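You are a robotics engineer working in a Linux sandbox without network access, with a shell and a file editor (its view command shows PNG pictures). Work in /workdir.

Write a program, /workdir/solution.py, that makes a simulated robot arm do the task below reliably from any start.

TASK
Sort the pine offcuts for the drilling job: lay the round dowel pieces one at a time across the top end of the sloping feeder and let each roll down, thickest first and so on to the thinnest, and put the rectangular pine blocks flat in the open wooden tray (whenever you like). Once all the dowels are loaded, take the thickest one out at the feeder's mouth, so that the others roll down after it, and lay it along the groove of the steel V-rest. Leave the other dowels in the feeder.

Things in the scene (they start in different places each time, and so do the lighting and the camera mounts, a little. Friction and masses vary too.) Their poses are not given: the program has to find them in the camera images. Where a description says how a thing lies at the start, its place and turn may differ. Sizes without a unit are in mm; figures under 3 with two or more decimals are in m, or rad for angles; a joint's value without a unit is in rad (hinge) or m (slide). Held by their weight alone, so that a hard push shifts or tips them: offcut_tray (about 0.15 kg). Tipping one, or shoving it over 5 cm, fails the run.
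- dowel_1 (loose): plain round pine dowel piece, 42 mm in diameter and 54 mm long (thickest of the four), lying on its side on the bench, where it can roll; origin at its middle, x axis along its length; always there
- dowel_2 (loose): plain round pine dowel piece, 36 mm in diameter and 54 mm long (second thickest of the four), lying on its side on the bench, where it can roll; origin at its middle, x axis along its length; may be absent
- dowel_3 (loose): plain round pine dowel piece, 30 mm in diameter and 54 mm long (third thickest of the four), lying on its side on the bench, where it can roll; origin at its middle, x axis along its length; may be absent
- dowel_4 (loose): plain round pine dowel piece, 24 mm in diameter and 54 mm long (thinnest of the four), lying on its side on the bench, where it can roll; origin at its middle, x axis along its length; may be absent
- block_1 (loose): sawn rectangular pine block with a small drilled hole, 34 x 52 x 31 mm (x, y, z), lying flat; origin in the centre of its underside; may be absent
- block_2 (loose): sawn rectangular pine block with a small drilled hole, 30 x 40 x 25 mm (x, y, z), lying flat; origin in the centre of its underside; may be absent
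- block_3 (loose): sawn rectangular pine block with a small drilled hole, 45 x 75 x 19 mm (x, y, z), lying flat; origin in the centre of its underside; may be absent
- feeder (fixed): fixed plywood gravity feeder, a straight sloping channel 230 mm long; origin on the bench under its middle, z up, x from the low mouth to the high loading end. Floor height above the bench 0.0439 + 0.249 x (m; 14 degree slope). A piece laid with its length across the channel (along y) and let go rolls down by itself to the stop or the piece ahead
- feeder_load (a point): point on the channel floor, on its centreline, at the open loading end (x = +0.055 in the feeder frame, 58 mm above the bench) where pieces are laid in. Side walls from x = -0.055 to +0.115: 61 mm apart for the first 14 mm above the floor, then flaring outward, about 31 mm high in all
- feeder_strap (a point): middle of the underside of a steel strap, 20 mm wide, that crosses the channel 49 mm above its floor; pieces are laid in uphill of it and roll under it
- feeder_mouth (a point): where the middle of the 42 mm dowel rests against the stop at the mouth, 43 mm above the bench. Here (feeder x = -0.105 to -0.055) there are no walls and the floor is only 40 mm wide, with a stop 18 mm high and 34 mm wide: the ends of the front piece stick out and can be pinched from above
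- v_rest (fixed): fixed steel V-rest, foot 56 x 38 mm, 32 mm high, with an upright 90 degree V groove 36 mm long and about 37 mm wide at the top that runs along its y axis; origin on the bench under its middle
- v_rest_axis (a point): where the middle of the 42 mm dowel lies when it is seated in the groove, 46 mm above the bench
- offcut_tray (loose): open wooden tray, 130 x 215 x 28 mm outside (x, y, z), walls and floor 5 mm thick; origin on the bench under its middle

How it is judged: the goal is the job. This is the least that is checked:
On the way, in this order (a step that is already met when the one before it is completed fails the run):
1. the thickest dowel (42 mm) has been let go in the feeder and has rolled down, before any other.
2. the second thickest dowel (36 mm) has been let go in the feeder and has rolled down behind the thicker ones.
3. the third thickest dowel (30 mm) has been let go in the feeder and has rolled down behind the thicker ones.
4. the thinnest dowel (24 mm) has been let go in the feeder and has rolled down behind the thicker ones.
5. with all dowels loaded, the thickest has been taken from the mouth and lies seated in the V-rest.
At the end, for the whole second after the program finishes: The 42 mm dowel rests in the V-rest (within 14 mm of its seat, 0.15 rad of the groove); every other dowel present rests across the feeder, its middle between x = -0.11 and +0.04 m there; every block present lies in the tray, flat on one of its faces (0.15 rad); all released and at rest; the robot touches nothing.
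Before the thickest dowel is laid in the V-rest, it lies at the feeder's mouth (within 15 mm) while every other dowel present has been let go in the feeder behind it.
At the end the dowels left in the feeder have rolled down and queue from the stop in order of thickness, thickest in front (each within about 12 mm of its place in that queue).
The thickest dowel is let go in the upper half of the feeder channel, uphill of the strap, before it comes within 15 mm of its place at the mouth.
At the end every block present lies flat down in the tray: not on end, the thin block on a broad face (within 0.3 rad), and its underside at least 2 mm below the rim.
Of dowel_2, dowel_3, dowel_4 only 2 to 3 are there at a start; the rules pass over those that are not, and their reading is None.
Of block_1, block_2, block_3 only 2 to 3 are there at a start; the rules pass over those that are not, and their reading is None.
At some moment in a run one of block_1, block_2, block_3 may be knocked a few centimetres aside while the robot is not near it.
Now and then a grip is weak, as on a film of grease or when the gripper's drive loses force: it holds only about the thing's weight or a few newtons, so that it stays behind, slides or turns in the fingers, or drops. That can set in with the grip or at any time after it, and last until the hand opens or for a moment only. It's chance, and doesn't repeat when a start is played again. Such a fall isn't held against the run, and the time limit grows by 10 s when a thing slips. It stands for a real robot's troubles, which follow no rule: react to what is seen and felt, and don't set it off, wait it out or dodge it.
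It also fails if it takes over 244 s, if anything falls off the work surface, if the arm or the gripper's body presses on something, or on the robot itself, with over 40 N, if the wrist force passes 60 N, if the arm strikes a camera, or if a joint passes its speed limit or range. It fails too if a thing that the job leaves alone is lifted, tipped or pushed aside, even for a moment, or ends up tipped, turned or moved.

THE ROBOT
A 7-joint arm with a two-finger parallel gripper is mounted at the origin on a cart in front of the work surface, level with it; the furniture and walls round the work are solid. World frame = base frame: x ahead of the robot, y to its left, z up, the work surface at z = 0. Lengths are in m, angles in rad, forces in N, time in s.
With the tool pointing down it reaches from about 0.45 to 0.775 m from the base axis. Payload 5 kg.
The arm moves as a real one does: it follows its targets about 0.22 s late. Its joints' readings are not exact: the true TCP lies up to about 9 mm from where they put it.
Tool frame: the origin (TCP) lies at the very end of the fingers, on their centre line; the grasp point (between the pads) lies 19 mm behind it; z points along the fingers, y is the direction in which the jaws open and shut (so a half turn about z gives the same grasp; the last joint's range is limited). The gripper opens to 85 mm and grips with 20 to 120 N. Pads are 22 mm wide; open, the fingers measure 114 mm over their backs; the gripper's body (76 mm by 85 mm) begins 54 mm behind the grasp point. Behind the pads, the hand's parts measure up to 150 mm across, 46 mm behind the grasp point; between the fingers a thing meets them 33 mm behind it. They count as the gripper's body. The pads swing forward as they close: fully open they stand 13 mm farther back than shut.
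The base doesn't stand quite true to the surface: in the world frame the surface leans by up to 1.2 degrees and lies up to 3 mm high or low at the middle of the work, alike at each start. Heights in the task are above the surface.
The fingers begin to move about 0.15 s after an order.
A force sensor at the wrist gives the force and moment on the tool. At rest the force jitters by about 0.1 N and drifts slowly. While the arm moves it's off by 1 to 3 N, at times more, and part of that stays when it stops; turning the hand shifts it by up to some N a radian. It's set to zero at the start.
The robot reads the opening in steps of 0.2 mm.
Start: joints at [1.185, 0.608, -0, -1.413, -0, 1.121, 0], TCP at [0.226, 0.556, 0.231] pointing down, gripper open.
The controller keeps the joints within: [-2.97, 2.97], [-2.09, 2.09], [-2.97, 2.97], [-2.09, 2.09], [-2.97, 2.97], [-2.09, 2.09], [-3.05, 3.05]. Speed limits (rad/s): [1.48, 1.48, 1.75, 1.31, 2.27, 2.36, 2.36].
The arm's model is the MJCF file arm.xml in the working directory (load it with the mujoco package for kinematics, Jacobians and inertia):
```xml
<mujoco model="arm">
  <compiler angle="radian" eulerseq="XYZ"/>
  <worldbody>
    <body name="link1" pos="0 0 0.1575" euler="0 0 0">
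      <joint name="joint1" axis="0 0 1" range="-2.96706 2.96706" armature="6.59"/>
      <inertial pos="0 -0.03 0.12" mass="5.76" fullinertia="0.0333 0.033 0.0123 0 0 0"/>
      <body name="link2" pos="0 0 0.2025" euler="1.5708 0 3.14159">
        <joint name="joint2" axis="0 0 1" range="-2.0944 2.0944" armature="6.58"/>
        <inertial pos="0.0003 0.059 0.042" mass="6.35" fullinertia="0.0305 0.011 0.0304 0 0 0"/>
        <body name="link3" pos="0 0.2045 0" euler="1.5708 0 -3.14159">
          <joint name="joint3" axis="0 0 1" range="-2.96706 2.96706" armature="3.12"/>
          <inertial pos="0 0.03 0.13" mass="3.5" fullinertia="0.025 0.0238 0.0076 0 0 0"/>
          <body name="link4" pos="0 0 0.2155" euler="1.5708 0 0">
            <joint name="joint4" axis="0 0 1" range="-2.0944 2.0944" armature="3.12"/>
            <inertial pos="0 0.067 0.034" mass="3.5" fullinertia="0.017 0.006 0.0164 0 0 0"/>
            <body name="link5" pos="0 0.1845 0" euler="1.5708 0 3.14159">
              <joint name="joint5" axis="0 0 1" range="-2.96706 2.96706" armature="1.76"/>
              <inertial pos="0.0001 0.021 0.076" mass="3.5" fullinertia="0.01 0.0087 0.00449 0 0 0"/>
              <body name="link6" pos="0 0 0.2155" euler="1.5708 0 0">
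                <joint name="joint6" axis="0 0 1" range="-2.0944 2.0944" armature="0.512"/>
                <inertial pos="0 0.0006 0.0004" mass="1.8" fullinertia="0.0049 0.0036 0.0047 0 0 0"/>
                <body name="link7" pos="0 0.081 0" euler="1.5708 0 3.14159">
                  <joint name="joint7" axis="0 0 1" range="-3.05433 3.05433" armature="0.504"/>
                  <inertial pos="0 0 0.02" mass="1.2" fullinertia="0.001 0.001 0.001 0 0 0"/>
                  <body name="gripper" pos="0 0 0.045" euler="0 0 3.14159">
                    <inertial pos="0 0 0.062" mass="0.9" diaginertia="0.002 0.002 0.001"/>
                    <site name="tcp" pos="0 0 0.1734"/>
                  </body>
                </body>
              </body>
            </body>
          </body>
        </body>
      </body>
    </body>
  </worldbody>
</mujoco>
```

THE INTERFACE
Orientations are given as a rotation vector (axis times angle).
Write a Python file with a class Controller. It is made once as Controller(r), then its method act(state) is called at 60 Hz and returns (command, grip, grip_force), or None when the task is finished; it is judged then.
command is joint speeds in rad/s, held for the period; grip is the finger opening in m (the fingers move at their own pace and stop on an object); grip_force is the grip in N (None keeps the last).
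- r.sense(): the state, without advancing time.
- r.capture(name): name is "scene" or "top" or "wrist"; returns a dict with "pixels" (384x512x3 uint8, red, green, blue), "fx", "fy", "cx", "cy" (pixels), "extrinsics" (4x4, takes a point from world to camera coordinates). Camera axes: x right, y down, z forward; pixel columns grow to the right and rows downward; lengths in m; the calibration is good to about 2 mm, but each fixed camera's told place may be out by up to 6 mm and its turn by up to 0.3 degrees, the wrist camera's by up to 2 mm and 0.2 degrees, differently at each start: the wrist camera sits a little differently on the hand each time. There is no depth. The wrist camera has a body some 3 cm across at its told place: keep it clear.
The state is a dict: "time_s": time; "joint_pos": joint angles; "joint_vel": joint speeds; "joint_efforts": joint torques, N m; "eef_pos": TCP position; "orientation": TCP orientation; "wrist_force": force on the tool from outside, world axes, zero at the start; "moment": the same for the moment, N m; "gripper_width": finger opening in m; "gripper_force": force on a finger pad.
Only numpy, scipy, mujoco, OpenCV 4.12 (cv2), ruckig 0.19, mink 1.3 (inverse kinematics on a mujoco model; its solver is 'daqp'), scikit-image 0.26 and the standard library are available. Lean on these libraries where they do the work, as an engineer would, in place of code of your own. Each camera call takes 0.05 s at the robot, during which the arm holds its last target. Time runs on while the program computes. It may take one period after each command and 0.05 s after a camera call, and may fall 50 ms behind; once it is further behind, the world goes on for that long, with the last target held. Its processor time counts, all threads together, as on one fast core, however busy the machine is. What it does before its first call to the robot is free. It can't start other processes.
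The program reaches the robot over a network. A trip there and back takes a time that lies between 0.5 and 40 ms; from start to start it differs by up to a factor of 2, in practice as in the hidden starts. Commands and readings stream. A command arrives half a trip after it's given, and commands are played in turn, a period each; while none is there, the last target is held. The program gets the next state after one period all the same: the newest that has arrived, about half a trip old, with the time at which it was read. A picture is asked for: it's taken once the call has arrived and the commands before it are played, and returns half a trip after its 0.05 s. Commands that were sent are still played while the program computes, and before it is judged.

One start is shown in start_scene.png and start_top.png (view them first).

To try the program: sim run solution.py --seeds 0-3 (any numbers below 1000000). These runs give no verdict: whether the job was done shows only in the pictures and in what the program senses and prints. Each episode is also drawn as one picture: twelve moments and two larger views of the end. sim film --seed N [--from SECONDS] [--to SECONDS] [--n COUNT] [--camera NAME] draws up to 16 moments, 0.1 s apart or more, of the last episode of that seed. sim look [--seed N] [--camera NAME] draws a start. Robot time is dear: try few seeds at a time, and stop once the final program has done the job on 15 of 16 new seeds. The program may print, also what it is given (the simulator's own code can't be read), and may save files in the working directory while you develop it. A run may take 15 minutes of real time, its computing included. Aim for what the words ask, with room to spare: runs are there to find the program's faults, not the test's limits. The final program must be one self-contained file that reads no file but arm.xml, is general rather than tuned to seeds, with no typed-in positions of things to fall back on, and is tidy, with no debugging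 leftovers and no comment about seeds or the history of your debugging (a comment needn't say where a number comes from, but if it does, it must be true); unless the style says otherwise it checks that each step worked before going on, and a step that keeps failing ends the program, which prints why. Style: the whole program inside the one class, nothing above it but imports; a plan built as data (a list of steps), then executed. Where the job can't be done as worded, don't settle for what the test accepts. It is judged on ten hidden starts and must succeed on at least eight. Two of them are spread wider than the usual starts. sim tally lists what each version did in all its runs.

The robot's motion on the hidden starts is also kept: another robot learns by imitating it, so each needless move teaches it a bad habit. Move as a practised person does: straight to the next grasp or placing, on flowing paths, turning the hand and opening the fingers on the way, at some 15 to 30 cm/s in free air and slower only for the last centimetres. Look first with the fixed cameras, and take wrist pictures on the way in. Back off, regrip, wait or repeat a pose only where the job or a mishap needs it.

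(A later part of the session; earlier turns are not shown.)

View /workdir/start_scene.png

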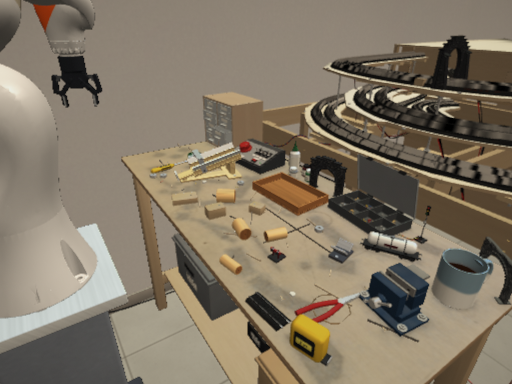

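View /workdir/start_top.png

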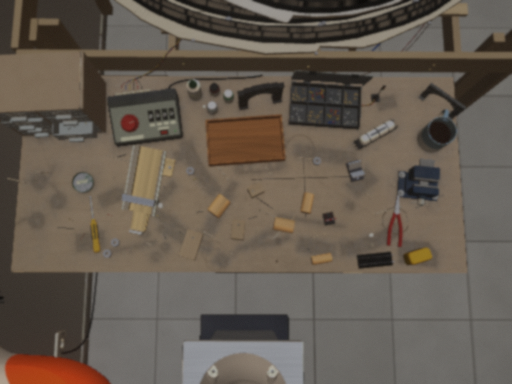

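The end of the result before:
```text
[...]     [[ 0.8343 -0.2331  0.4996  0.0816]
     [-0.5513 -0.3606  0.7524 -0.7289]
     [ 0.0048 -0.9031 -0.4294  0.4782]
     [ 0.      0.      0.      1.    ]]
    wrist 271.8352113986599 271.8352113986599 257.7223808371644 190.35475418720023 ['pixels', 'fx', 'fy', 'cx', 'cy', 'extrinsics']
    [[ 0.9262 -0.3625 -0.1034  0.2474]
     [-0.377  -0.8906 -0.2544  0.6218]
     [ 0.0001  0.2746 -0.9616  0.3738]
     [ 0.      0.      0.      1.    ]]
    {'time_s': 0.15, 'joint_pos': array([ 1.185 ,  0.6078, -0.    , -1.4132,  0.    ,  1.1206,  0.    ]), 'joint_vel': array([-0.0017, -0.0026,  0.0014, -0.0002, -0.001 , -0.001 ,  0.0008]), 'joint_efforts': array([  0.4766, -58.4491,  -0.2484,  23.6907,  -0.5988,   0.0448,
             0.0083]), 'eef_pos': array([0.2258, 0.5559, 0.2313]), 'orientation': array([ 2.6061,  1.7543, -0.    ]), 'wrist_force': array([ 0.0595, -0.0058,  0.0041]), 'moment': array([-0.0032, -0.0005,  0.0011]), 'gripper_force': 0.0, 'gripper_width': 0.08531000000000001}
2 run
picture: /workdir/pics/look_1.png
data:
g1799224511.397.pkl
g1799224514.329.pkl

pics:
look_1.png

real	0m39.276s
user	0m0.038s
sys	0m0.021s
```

```bash
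cd /workdir; sed -i '/print/d; /for n in \[.top.,.scene.,.wrist.\]:$/d' dev/grab.py; cat dev/grab.py; time sim run dev/grab.py --seeds 2-15 | grep -c ran; i=0; for f in data/g1*.pkl; do mv $f data/s$i.pkl; i=$((i+1)); done; ls data pics
cat > dev/mont.py <<'E'
import pickle,cv2,numpy as np
def rect(c,z=0.02,res=0.002):
    xs=np.arange(0.95,0.30,-res);ys=np.arange(0.6,-0.6,-res)
    X,Y=np.meshgrid(xs,ys,indexing='ij');P=np.stack([X,Y,X*0+z,X*0+1],-1)@c['extrinsics'].T
    return cv2.remap(c['pixels'],(P[...,0]/P[...,2]*c['fx']+c['cx']).astype('f4'),(P[...,1]/P[...,2]*c['fy']+c['cy']).astype('f4'),cv2.INTER_CUBIC)
ims=[rect(pickle.load(open(f'data/s{i}.pkl','rb'))['top']) for i in range(16)]
for k in range(2):
    a=ims[k*8:k*8+8]
    cv2.imwrite(f'/tmp/m{k}.png',cv2.resize(np.vstack([np.hstack(a[i:i+2]) for i in range(0,8,2)])[...,::-1],None,fx=1.4,fy=1.4))
E
python dev/mont.py
```

View /tmp/m0.png

View /tmp/m1.png

```text
import numpy as np, pickle, time, os
class Controller:
    def __init__(s,r):
        s.r=r
        d={n:r.capture(n) for n in ['top','scene','wrist']}
        d['state']=r.sense()
        k=len(os.listdir('/workdir/data'))
        pickle.dump(d,open(f'/workdir/data/g{time.time():.3f}.pkl','wb'))
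    def act(s,st): return None
14
data:
s0.pkl
s1.pkl
s10.pkl
s11.pkl
s12.pkl
s13.pkl
s14.pkl
s15.pkl
s2.pkl
s3.pkl
s4.pkl
s5.pkl
s6.pkl
s7.pkl
s8.pkl
s9.pkl

pics:
look_1.png

real	0m46.013s
user	0m0.053s
sys	0m0.096s
```

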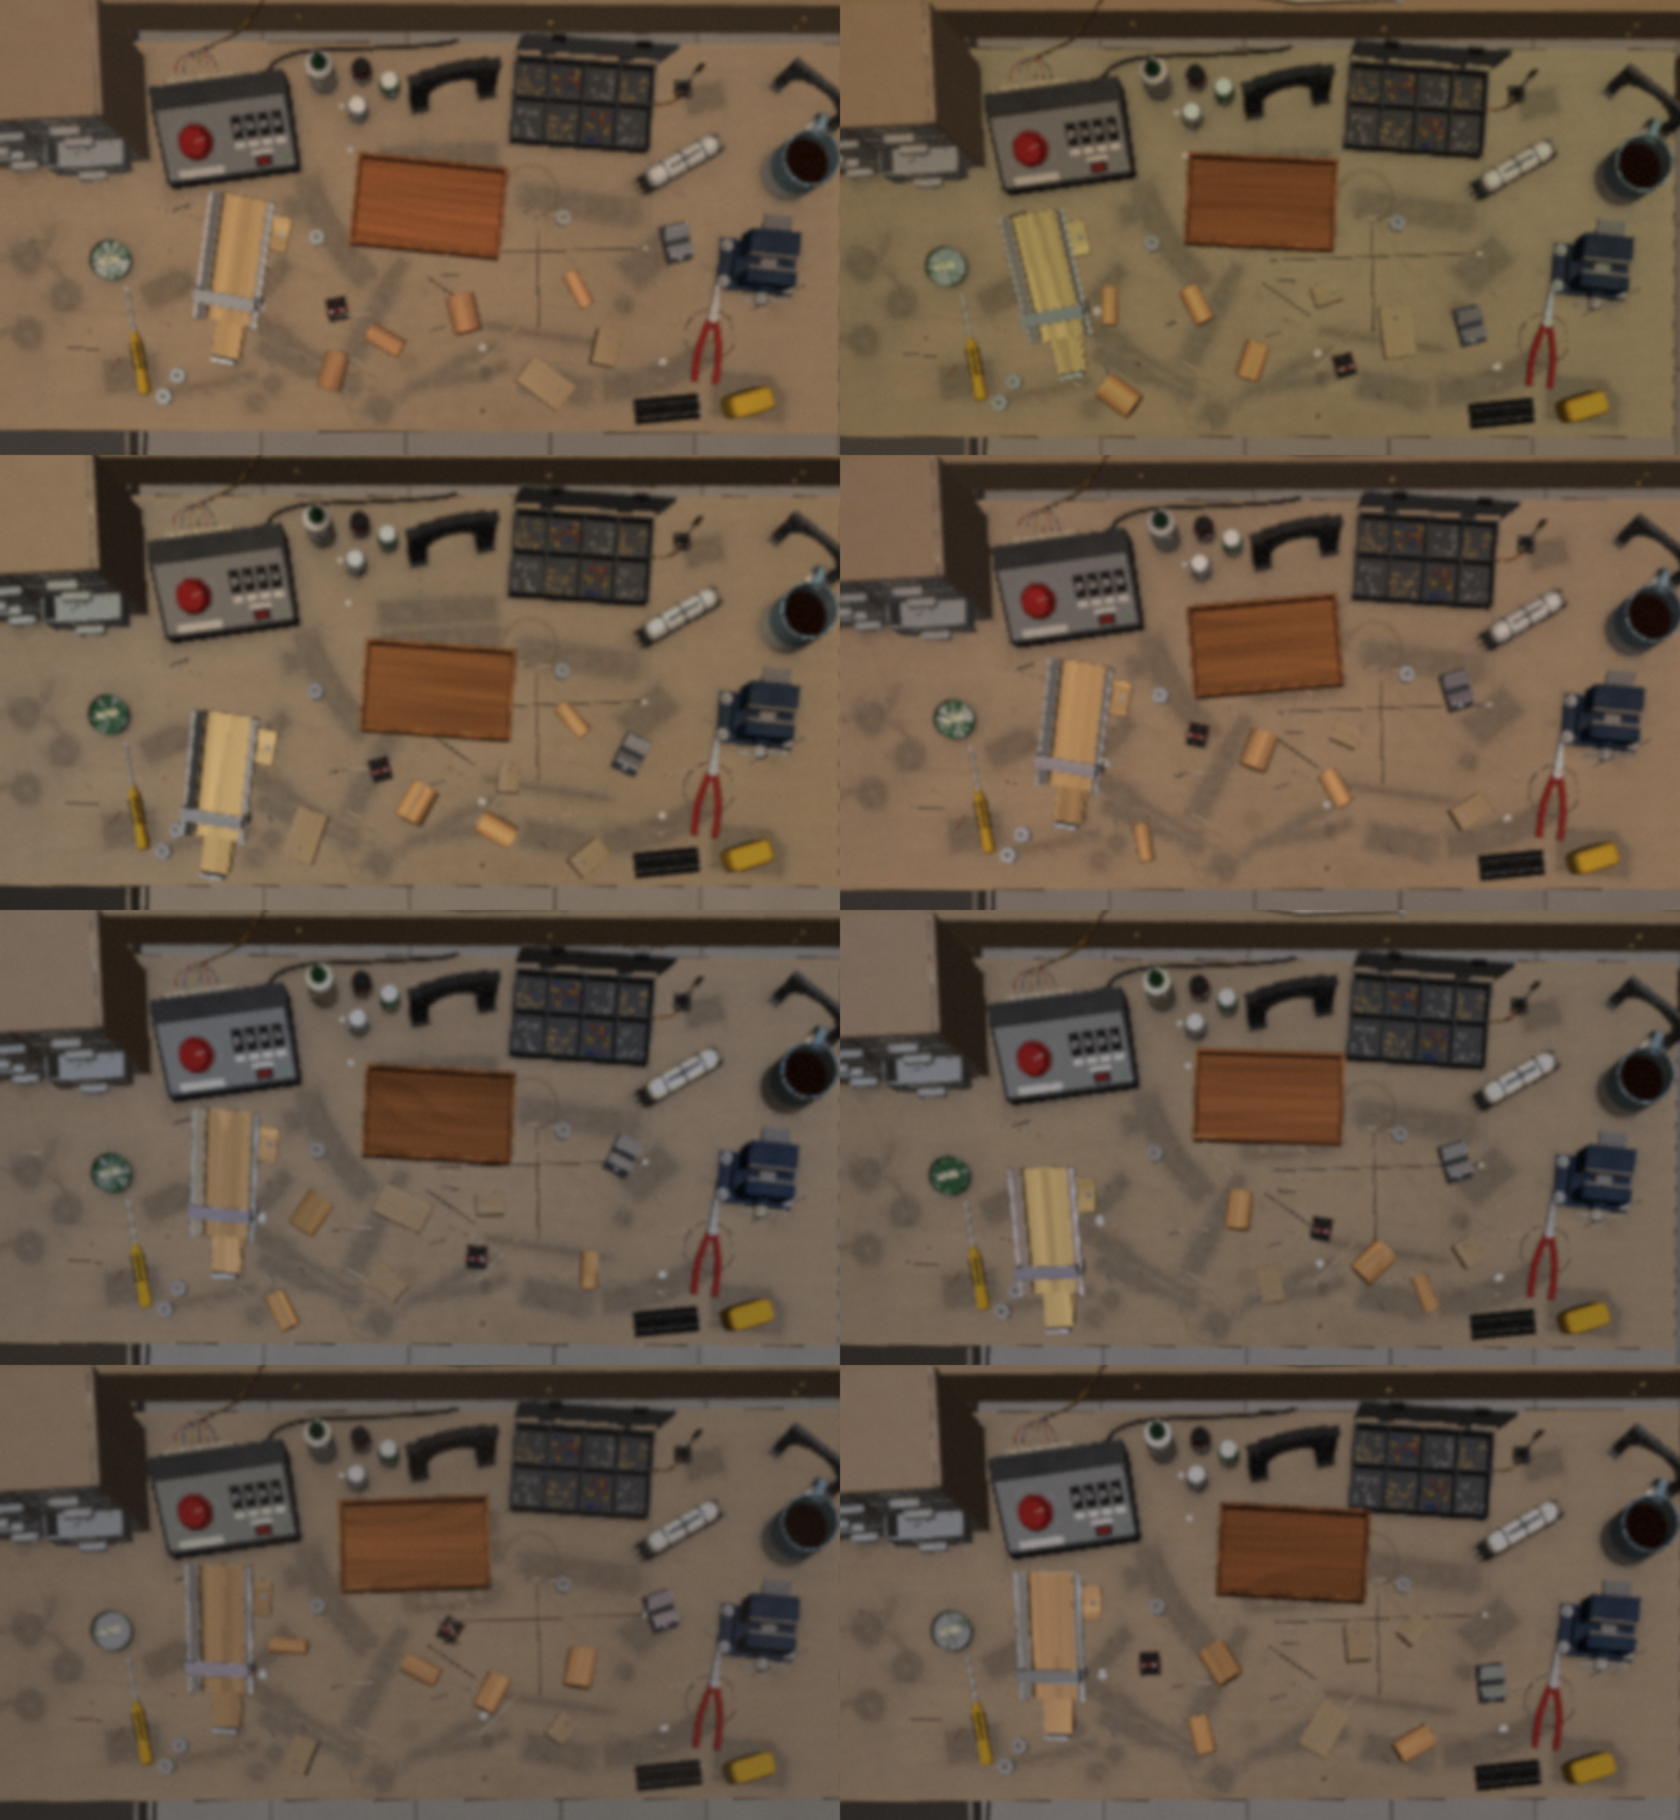

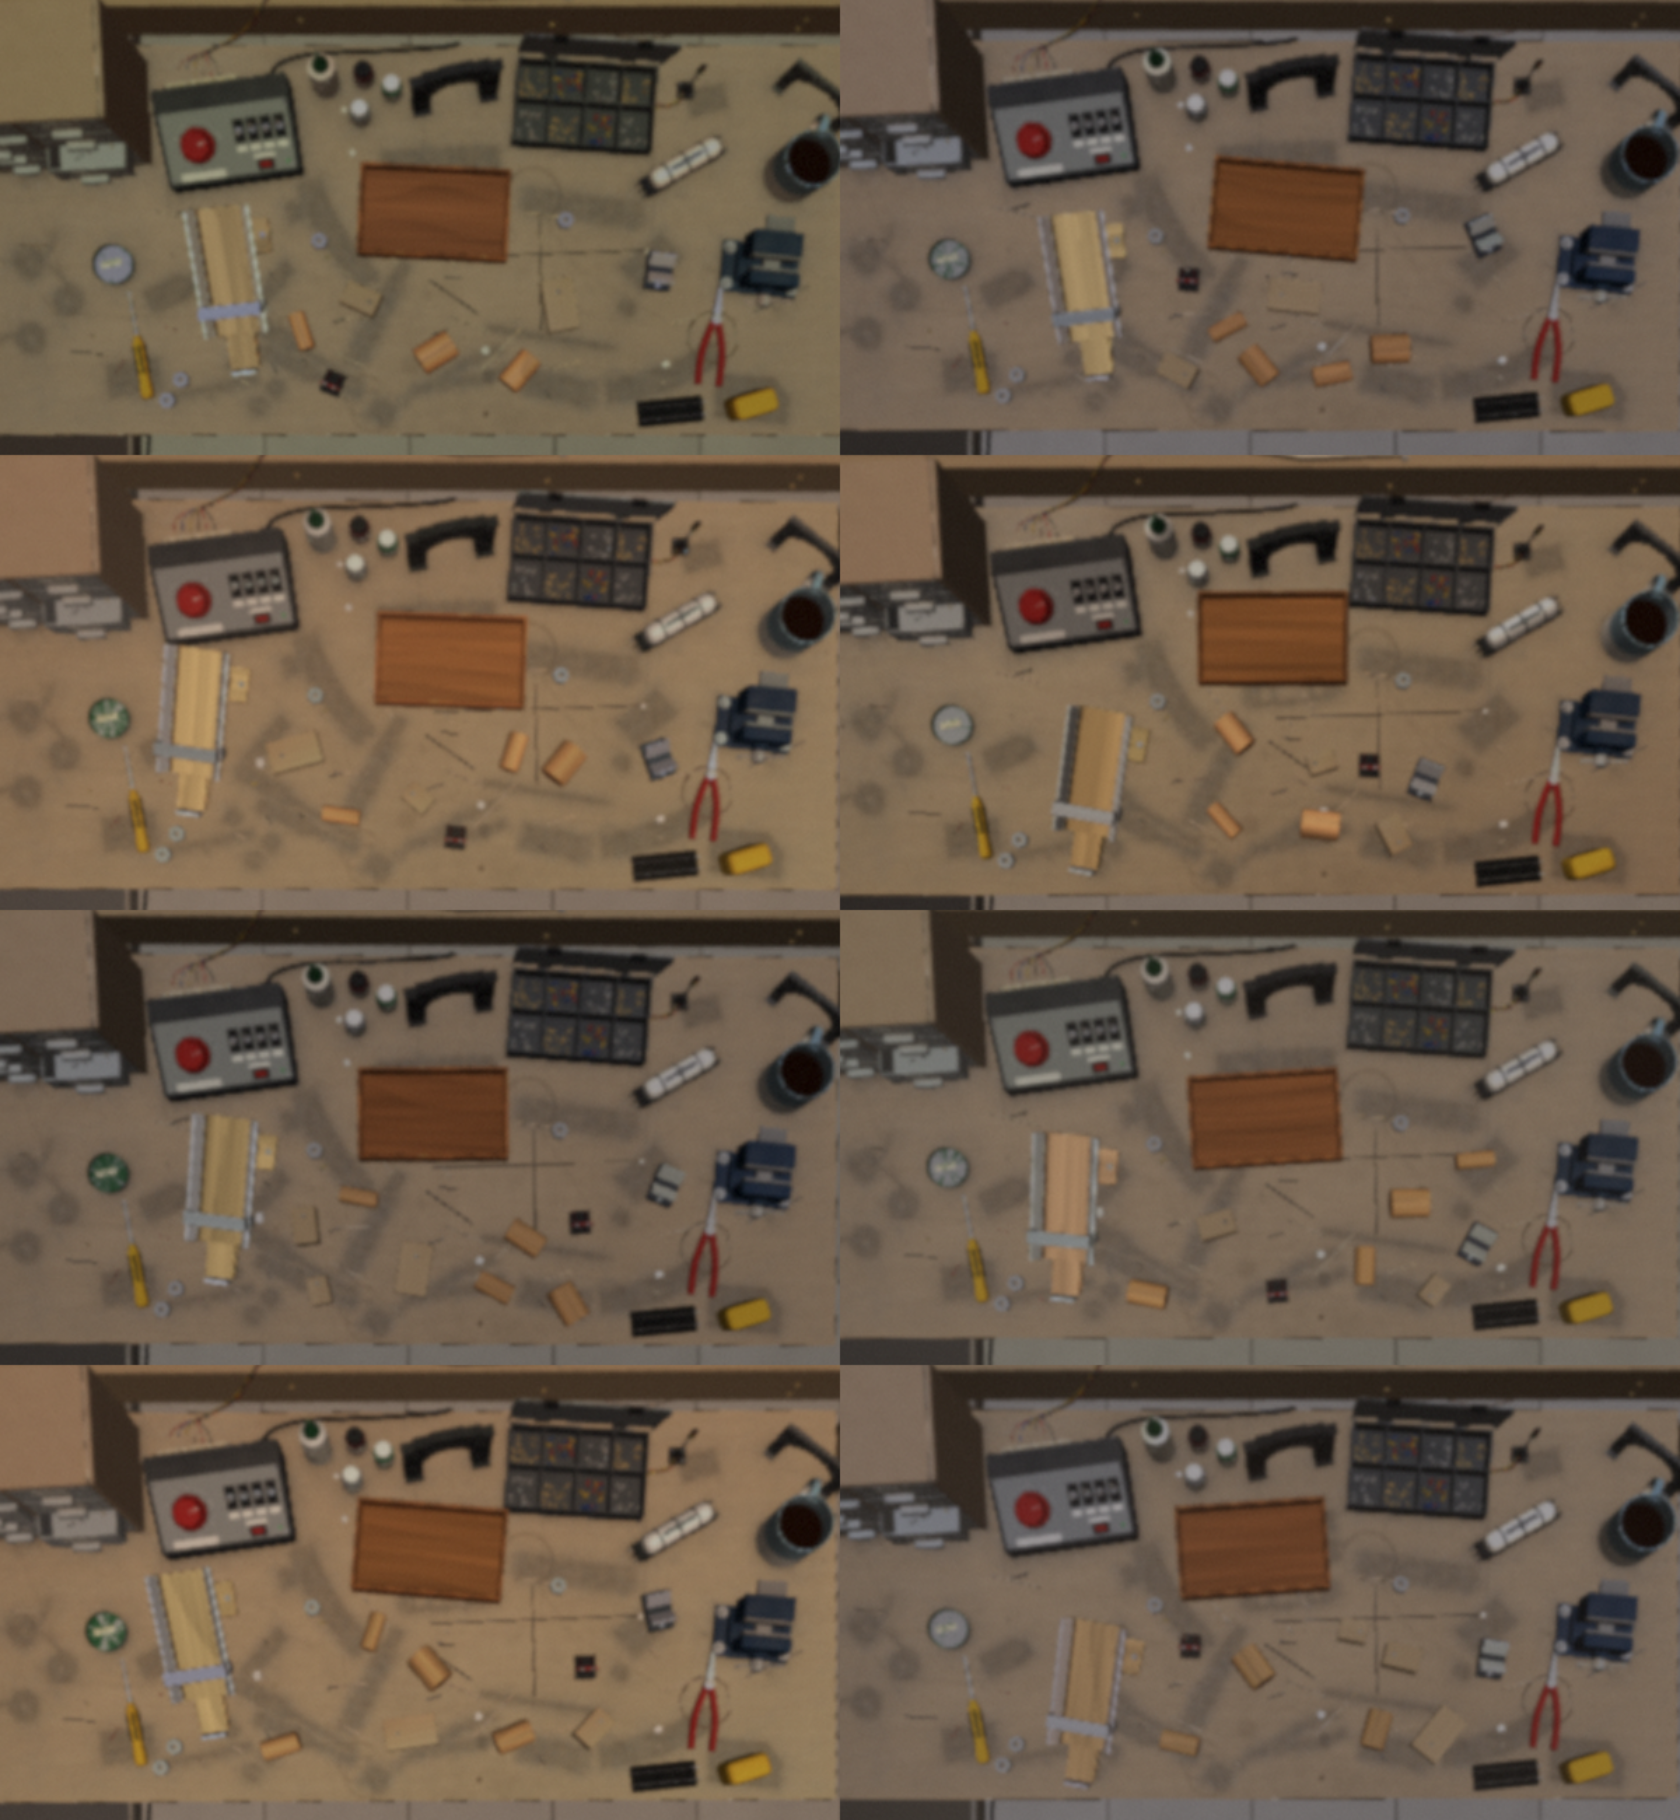

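```bash
cd /workdir; cat > dev/survey.py <<'E'
import numpy as np, pickle, time, os, mujoco, mink, ruckig
from scipy.spatial.transform import Rotation as R
class Controller:
    def __init__(s,r):
        s.r=r
        s.m=mujoco.MjModel.from_xml_path('arm.xml');s.cfg=mink.Configuration(s.m)
        s.task=mink.FrameTask('tcp','site',1,0.5);s.post=mink.PostureTask(s.m,[0,0,0.02,0,0,0,0])
        s.post.set_target(np.zeros(7))
        st=r.sense();s.cfg.update(st['joint_pos'])
        M=R.from_rotvec(st['orientation']).as_matrix()
        s.otg=ruckig.Ruckig(4,1/60);s.i=ruckig.InputParameter(4);s.o=ruckig.OutputParameter(4)
        s.i.current_position=[*st['eef_pos'],np.arctan2(M[1,0],M[0,0])];print(M,s.i.current_position)
        s.i.max_velocity=[.25,.25,.25,1.2];s.i.max_acceleration=[.8,.8,.8,3];s.i.max_jerk=[5,5,5,20]
        s.pics=[];s.log=[];s.grip=.085;s.g=s.run()
    def go(s,p,every=0):
        s.i.target_position=p;k=0
        while True:
            res=s.otg.update(s.i,s.o);s.o.pass_to_input(s.i);k+=1
            if every and k%every==0: s.snap('wrist')
            yield
            if res==ruckig.Result.Finished:return
    def snap(s,n):
        t0=s.r.sense();c=s.r.capture(n);c['name']=n;c['st']=s.r.sense();c['st0']=t0;s.pics.append(c)
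    def run(s):
        s.snap('top');s.snap('scene')
        y0=s.i.current_position[3]
        yaw=y0-1.185
        for p in [(.5,.28,.16,yaw),(.58,.28,.13,yaw),(.5,.12,.12,yaw),(.5,-.05,.12,yaw),(.5,-.2,.12,yaw),(.56,-.33,.12,yaw),(.56,-.33,.07,yaw+1.57),(.65,0,.14,yaw+1.57),(.56,.28,.15,yaw+1.57)]:
            yield from s.go(list(p),30)
            for _ in range(30): yield
            s.snap('wrist');s.pics[-1]['still']=1
        s.snap('top');s.snap('scene')
        for g in [.06,.04,.02,0]:
            s.grip=g
            for _ in range(30): yield
            s.snap('wrist');s.snap('scene')
    def act(s,st):
        s.log.append((st,s.cfg.q.copy(),list(s.i.current_position),s.grip))
        try: next(s.g)
        except StopIteration:
            pickle.dump((s.pics,s.log),open(f'data/v{time.time():.0f}.pkl','wb'));return None
        p=s.i.current_position
        M=R.from_euler('z',p[3]).as_matrix()@np.diag([1,-1,-1])
        s.task.set_target(mink.SE3.from_rotation_and_translation(mink.SO3.from_matrix(M),np.array(p[:3])))
        v=mink.solve_ik(s.cfg,[s.task,s.post],1/60,'daqp',1e-6);s.cfg.integrate_inplace(v,1/60)
        return v,s.grip,40
E
time sim run dev/survey.py --seeds 1; ls data pics
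```

```text
seed 1: ran (22.15 s, 0.19 s of it while the program computed)
  peaks (forces smoothed over 0.04 s; joint_speed as a share of its limit): {'wrist_N': 2.01, 'joint_speed': 0.5}
  printed:
    [[ 3.76288969e-01  9.26502354e-01 -1.59831035e-05]
     [ 9.26502353e-01 -3.76288970e-01 -2.58710940e-05]
     [-2.99838950e-05 -5.07337566e-06 -1.00000000e+00]] [0.2257671102436216, 0.555882738799811, 0.23131381386951091, 1.18500872365102]
seed 1 drawn, picture: /workdir/pics/film_17_1.png
1 run
data:
s0.pkl
s1.pkl
s10.pkl
s11.pkl
s12.pkl
s13.pkl
s14.pkl
s15.pkl
s2.pkl
s3.pkl
s4.pkl
s5.pkl
s6.pkl
s7.pkl
s8.pkl
s9.pkl
v1799224684.pkl

pics:
film_17_1.png
look_1.png

real	0m40.466s
user	0m0.046s
sys	0m0.008s
```

```bash
cd /workdir; mv data/v17*.pkl data/v1.pkl; cat > dev/a.py <<'E'
import pickle,cv2,numpy as np
from scipy.spatial.transform import Rotation as R
np.set_printoptions(precision=4,suppress=True,linewidth=150)
pics,log=pickle.load(open('data/v1.pkl','rb'))
w=[p for p in pics if p.get('still')]
cv2.imwrite('/tmp/w.png',np.vstack([np.hstack([p['pixels'] for p in w[i:i+3]]) for i in (0,3,6)])[...,::-1])
for i,p in enumerate(pics):
    if p['name']!='wrist':continue
    C=np.linalg.inv(p['extrinsics']);o=[]
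    for st in (p['st0'],p['st']):
        M=R.from_rotvec(st['orientation']).as_matrix();o.append(M.T@(C[:3,3]-st['eef_pos']))
    print(i,p.get('still'),round(p['st0']['time_s'],3),round(p['st']['time_s'],3),*o,R.from_matrix(M.T@C[:3,:3]).as_rotvec(),p['st']['gripper_width'])
for st,q,p,g in log[::12]: print(round(st['time_s'],2),st['eef_pos']-p[:3],st['wrist_force'],st['gripper_width'],st['gripper_force'])
E
python dev/a.py
```

View /tmp/w.png

View /workdir/pics/film_17_1.png

```text
2 None 0.583 0.633 [ 0.0692 -0.0047 -0.1425] [ 0.0722 -0.0189 -0.1449] [-0.221  -0.2136  1.5263] 0.08493
3 None 1.133 1.183 [ 0.0692 -0.0047 -0.1425] [ 0.0648 -0.0255 -0.1451] [-0.2227 -0.2107  1.5053] 0.08493
4 None 1.683 1.733 [ 0.0692 -0.0047 -0.1425] [ 0.0627 -0.0143 -0.145 ] [-0.2205 -0.2145  1.5326] 0.08493
5 1 2.333 2.383 [ 0.0692 -0.0047 -0.1425] [ 0.0692 -0.0048 -0.1425] [-0.2183 -0.2183  1.5604] 0.08493
6 None 2.867 2.917 [ 0.0692 -0.0047 -0.1425] [ 0.0615 -0.0047 -0.1447] [-0.2184 -0.2184  1.5605] 0.08493
7 1 3.75 3.808 [ 0.0692 -0.0047 -0.1425] [ 0.0692 -0.0047 -0.1425] [-0.2183 -0.2184  1.5605] 0.08493
8 None 4.292 4.342 [ 0.0692 -0.0047 -0.1425] [ 0.0733 -0.0134 -0.143 ] [-0.2183 -0.2184  1.5605] 0.08493
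9 None 4.842 4.892 [ 0.0692 -0.0047 -0.1425] [ 0.0738 -0.0129 -0.143 ] [-0.2183 -0.2183  1.5604] 0.08493
10 1 5.525 5.575 [ 0.0692 -0.0047 -0.1425] [ 0.0692 -0.0048 -0.1425] [-0.2183 -0.2184  1.5605] 0.08493
11 None 6.058 6.108 [ 0.0692 -0.0047 -0.1425] [ 0.0691 -0.0134 -0.1425] [-0.2183 -0.2184  1.5604] 0.08493
12 None 6.608 6.658 [ 0.0692 -0.0047 -0.1425] [ 0.0693 -0.0141 -0.1425] [-0.2184 -0.2184  1.5604] 0.08493
13 1 7.342 7.392 [ 0.0692 -0.0047 -0.1425] [ 0.0692 -0.0047 -0.1425] [-0.2183 -0.2184  1.5605] 0.08493
14 None 7.875 7.925 [ 0.0692 -0.0047 -0.1425] [ 0.0691 -0.0133 -0.1425] [-0.2183 -0.2184  1.5605] 0.08493
15 None 8.425 8.475 [ 0.0692 -0.0047 -0.1425] [ 0.0693 -0.0116 -0.1425] [-0.2183 -0.2184  1.5604] 0.08493
16 1 9.075 9.125 [ 0.0692 -0.0047 -0.1425] [ 0.0692 -0.0048 -0.1425] [-0.2183 -0.2184  1.5605] 0.08493
17 None 9.608 9.658 [ 0.0692 -0.0047 -0.1425] [ 0.0654 -0.0133 -0.1425] [-0.2183 -0.2184  1.5605] 0.08493
18 None 10.158 10.208 [ 0.0692 -0.0047 -0.1425] [ 0.0667 -0.009  -0.1425] [-0.2184 -0.2185  1.5605] 0.08493
19 1 10.725 10.775 [ 0.0692 -0.0047 -0.1425] [ 0.0692 -0.0048 -0.1425] [-0.2183 -0.2184  1.5605] 0.08493
20 None 11.258 11.308 [ 0.0692 -0.0047 -0.1425] [ 0.0693 -0.0023 -0.1439] [-0.2155 -0.2231  1.5948] 0.08493
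21 None 11.808 11.858 [ 0.0692 -0.0047 -0.1425] [ 0.0694 -0.0006 -0.144 ] [-0.2135 -0.2266  1.6191] 0.08493
22 None 12.358 12.417 [ 0.0691 -0.0054 -0.1423] [ 0.0694 -0.0008 -0.144 ] [-0.2137 -0.2263  1.6169] 0.08493
23 1 13.3 13.35 [ 0.0692 -0.0047 -0.1425] [ 0.0692 -0.0047 -0.1425] [-0.2183 -0.2184  1.5607] 0.08493
24 None 13.833 13.883 [ 0.0692 -0.0047 -0.1425] [ 0.0606 -0.0075 -0.1405] [-0.2182 -0.2184  1.5605] 0.08493
25 None 14.383 14.433 [ 0.0692 -0.0047 -0.1425] [ 0.0569 -0.0076 -0.1403] [-0.2183 -0.2184  1.5605] 0.08493
26 None 14.933 14.983 [ 0.0692 -0.0047 -0.1425] [ 0.0572 -0.0075 -0.1404] [-0.2184 -0.2184  1.5605] 0.08493
27 1 15.8 15.85 [ 0.0692 -0.0047 -0.1425] [ 0.0692 -0.0047 -0.1425] [-0.2183 -0.2183  1.5605] 0.08493
28 None 16.333 16.383 [ 0.0692 -0.0047 -0.1425] [ 0.0606 -0.0018 -0.1422] [-0.2184 -0.2184  1.5605] 0.08493
29 None 16.883 16.933 [ 0.0692 -0.0047 -0.1425] [ 0.0569 -0.0014 -0.1422] [-0.2184 -0.2183  1.5605] 0.08493
30 None 17.433 17.483 [ 0.0692 -0.0047 -0.1425] [ 0.0616 -0.0014 -0.1422] [-0.2184 -0.2184  1.5606] 0.08493
31 1 18.1 18.15 [ 0.0692 -0.0047 -0.1425] [ 0.0692 -0.0047 -0.1425] [-0.2183 -0.2184  1.5605] 0.08493
34 None 18.75 18.8 [ 0.0692 -0.0047 -0.1425] [ 0.0692 -0.0047 -0.1425] [-0.2183 -0.2184  1.5605] 0.06004
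36 None 19.35 19.4 [ 0.0692 -0.0047 -0.1425] [ 0.0692 -0.0047 -0.1425] [-0.2183 -0.2184  1.5605] 0.04009
38 None 19.958 20.008 [ 0.0692 -0.0047 -0.1425] [ 0.0692 -0.0047 -0.1425] [-0.2183 -0.2184  1.5605] 0.019950000000000002
40 None 20.558 20.608 [ 0.0692 -0.0047 -0.1425] [ 0.0692 -0.0047 -0.1425] [-0.2183 -0.2183  1.5605] 0.0
0.0 [0. 0. 0.] [0. 0. 0.] 0.08531000000000001 0.0
0.3 [-0.0063  0.0063  0.0048] [-0.4904  0.497   0.4964] 0.08493 0.0
0.5 [-0.0311  0.0313  0.0096] [-1.6182  2.9152  1.0749] 0.08493 0.0
0.75 [-0.0402  0.0417  0.009 ] [-0.2094  1.4852 -2.5479] 0.08493 0.0
0.95 [-0.0486  0.0509  0.0105] [-0.0727  0.3581 -0.0621] 0.08493 0.0
1.2 [-0.0378  0.0406  0.0082] [ 0.9948 -0.9732 -1.3288] 0.08493 0.0
1.4 [-0.0463  0.0485  0.0101] [ 0.4276  1.4752 -0.6885] 0.08493 0.0
1.6 [-0.0335  0.0355  0.0108] [-0.8842  2.0717 -1.9907] 0.08493 0.0
1.85 [-0.0065  0.007   0.0035] [ 0.8338 -0.3388  1.7161] 0.08493 0.0
2.05 [-0.0011  0.0012  0.0006] [-0.3947  0.0997  0.0753] 0.08493 0.0
2.25 [-0.0002  0.0002  0.0001] [-0.2915  0.046  -0.1974] 0.08493 0.0
2.5 [-0.0013  0.      0.0013] [-0.5597  0.1729  0.033 ] 0.08493 0.0
2.7 [-0.0193  0.0001  0.0081] [-1.5796 -0.6064  0.974 ] 0.08493 0.0
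2.95 [-0.0272  0.0003  0.0078] [-0.8958 -0.4119  0.0027] 0.08493 0.0
3.15 [-0.0193  0.0003  0.0088] [0.4198 0.1554 0.7773] 0.08493 0.0
3.35 [-0.0044  0.      0.0024] [-0.6158 -0.5752 -0.6803] 0.08493 0.0
3.55 [-0.0008 -0.      0.0004] [-0.2723  0.324  -0.3355] 0.08493 0.0
3.75 [-0.0001 -0.      0.0001] [-0.1462  0.181  -0.1528] 0.08493 0.0
4.01 [0.0059 0.0063 0.0013] [-0.3263  0.8829 -0.3814] 0.08493 0.0
4.21 [0.0169 0.0312 0.0019] [0.5305 0.9947 0.0653] 0.08493 0.0
4.46 [0.0171 0.041  0.0018] [-0.4374  1.0615  0.2981] 0.08493 0.0
4.66 [0.0201 0.0464 0.002 ] [ 1.3168 -0.7513 -0.2279] 0.08493 0.0
4.91 [0.0127 0.018  0.0016] [-1.2839 -1.7105 -0.2995] 0.08493 0.0
5.11 [0.0032 0.004  0.0008] [-0.7279 -0.4244 -0.0321] 0.08493 0.0
5.31 [0.0006 0.0007 0.0001] [-0.7895  0.0207  0.0228] 0.08493 0.0
5.51 [0.0001 0.0001 0.    ] [-0.4432  0.0344  0.0789] 0.08493 0.0
5.76 [0.     0.0049 0.    ] [-0.6477  0.5437 -0.0537] 0.08493 0.0
5.96 [ 0.      0.0289 -0.    ] [-1.3828  1.2605 -0.778 ] 0.08493 0.0
6.21 [0.0004 0.0397 0.    ] [-0.7926  1.137   0.6345] 0.08493 0.0
6.41 [0.0007 0.0488 0.    ] [0.1148 1.6405 1.2538] 0.08493 0.0
6.61 [0.0007 0.0338 0.    ] [-1.1025 -0.6901 -1.2086] 0.08493 0.0
6.86 [0.0002 0.007  0.    ] [-0.3403  0.1079 -0.2418] 0.08493 0.0
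7.06 [0.     0.0012 0.    ] [-0.3945 -0.1877 -0.2463] 0.08493 0.0
7.26 [0.     0.0002 0.    ] [-0.6059 -0.0819 -0.0555] 0.08493 0.0
7.51 [0.     0.0013 0.    ] [-0.694  -0.0655  0.0808] 0.08493 0.0
7.71 [0.     0.0197 0.    ] [-0.3429  1.0238  0.1333] 0.08493 0.0
7.96 [0.0004 0.0344 0.    ] [0.4848 0.3998 0.7914] 0.08493 0.0
8.16 [0.0006 0.0467 0.    ] [ 0.6695  0.0337 -0.3447] 0.08493 0.0
8.36 [0.0007 0.0319 0.    ] [-1.3062 -0.7332 -0.3074] 0.08493 0.0
8.61 [ 0.0002  0.0057 -0.    ] [-0.536   0.0051 -0.6204] 0.08493 0.0
8.81 [ 0.     0.001 -0.   ] [-0.2768 -0.0409  0.015 ] 0.08493 0.0
9.01 [0.     0.0001 0.    ] [-0.702   0.0629 -0.0668] 0.08493 0.0
9.26 [-0.0019  0.002   0.    ] [-0.5997  0.2535  0.1361] 0.08493 0.0
9.46 [-0.0127  0.022   0.    ] [-1.478   1.924  -0.6596] 0.08493 0.0
9.71 [-0.0121  0.0357  0.0001] [ 0.4564 -0.986   1.147 ] 0.08493 0.0
9.91 [-0.0152  0.0412  0.0001] [-0.624   0.2093 -0.289 ] 0.08493 0.0
10.11 [-0.0108  0.0187  0.0001] [ 0.3632 -1.1534  0.736 ] 0.08493 0.0
10.36 [-0.0015  0.0023 -0.    ] [ 0.146  -0.4364  0.3048] 0.08493 0.0
10.56 [-0.0002  0.0004  0.    ] [-0.4435 -0.0739 -0.2135] 0.08493 0.0
10.81 [-0.      0.      0.0001] [-0.5627  0.121  -0.039 ] 0.08493 0.0
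11.01 [ 0.    -0.     0.004] [-0.7064 -0.0665  0.1915] 0.08493 0.0
11.21 [0.     0.     0.0057] [-0.5661  0.0473  0.7101] 0.08493 0.0
11.46 [ 0.     -0.      0.0053] [ 0.0538 -0.3682 -0.2597] 0.08493 0.0
11.66 [ 0.    -0.     0.006] [-1.0049 -1.0947 -0.031 ] 0.08493 0.0
11.91 [ 0.     -0.      0.0047] [-0.8288  0.4563  1.1577] 0.08493 0.0
12.11 [ 0.     -0.      0.0058] [ 0.4243  0.4903 -1.2676] 0.08493 0.0
12.31 [ 0.     -0.      0.0061] [ 0.7083  0.0152 -0.2471] 0.08493 0.0
12.57 [ 0.     -0.      0.0053] [0.4408 0.2041 0.792 ] 0.08493 0.0
12.77 [ 0.     -0.      0.0045] [-0.4992 -0.6614  0.8459] 0.08493 0.0
12.97 [-0.      0.      0.0009] [0.2764 0.3522 0.3234] 0.08493 0.0
13.17 [-0.     -0.      0.0001] [0.1184 0.4226 0.2989] 0.08493 0.0
13.42 [-0.0002 -0.0003 -0.0002] [0.1455 0.1745 0.0884] 0.08493 0.0
13.62 [-0.0078 -0.0133 -0.0063] [-0.5675 -0.9775 -0.454 ] 0.08493 0.0
13.82 [-0.0112 -0.0392 -0.0087] [ 1.1799 -2.8726 -1.3655] 0.08493 0.0
14.07 [-0.0103 -0.0458 -0.0081] [-0.1292 -1.7927  0.4061] 0.08493 0.0
14.27 [-0.011  -0.0511 -0.0089] [-0.1417 -1.0106  1.0361] 0.08493 0.0
14.52 [-0.0088 -0.0419 -0.0073] [-0.6365  1.9006 -0.0318] 0.08493 0.0
14.72 [-0.0108 -0.0501 -0.0087] [-0.4813 -0.2782  0.221 ] 0.08493 0.0
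14.92 [-0.0111 -0.0494 -0.009 ] [ 0.4402  0.373  -0.1122] 0.08493 0.0
15.17 [-0.0097 -0.0239 -0.008 ] [-0.2714  0.2949 -0.477 ] 0.08493 0.0
15.37 [-0.0031 -0.0059 -0.0028] [1.1007 0.1153 0.3018] 0.08493 0.0
15.57 [-0.0005 -0.001  -0.0005] [ 0.0743  0.3297 -0.1428] 0.08493 0.0
15.77 [-0.0001 -0.0002 -0.0001] [ 0.1999  0.3301 -0.2605] 0.08493 0.0
16.02 [ 0.0035 -0.0038 -0.0008] [ 0.3564 -0.1483 -0.1042] 0.08493 0.0
16.22 [ 0.0116 -0.0267 -0.0013] [-0.4749 -1.3638 -0.618 ] 0.08493 0.0
16.47 [ 0.0112 -0.0381 -0.001 ] [-0.2031  0.4103 -1.6453] 0.08493 0.0
16.67 [ 0.0137 -0.0492 -0.0013] [ 0.4961 -1.505   0.2057] 0.08493 0.0
16.87 [ 0.0144 -0.0514 -0.0013] [ 0.3548 -0.0083 -1.2971] 0.08493 0.0
17.12 [ 0.013  -0.0469 -0.0012] [ 0.4311 -0.3737 -0.4351] 0.08493 0.0
17.32 [ 0.0142 -0.0402 -0.0013] [ 0.8526 -0.306  -1.4839] 0.08493 0.0
17.57 [ 0.0061 -0.0101 -0.001 ] [-0.6113  1.6025 -0.3391] 0.08493 0.0
17.77 [ 0.0012 -0.0018 -0.0002] [-0.365   0.4714  0.0742] 0.08493 0.0
17.97 [ 0.0002 -0.0003 -0.    ] [0.3538 0.3509 0.0307] 0.08493 0.0
18.32 [ 0. -0.  0.] [ 0.1632  0.159  -0.0072] 0.08493 0.0
18.52 [0. 0. 0.] [0.2347 0.0908 0.0922] 0.07049 0.0
18.72 [ 0. -0.  0.] [0.2421 0.202  0.0368] 0.06004 0.0
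19.02 [0. 0. 0.] [ 0.2556  0.1208 -0.0906] 0.05852 0.0
19.22 [ 0. -0.  0.] [ 0.2209 -0.0355  0.0238] 0.04009 0.0
19.52 [0. 0. 0.] [ 0.1833 -0.044  -0.0273] 0.04009 0.0
19.73 [0. 0. 0.] [ 0.1036  0.1782 -0.1193] 0.024130000000000002 0.0
19.93 [ 0. -0.  0.] [ 0.1796  0.0911 -0.1927] 0.019950000000000002 0.0
20.23 [0. 0. 0.] [0.258  0.2126 0.143 ] 0.01862 0.0
20.43 [ 0. -0. -0.] [ 0.2965  0.1091 -0.0172] 0.0 0.0
```

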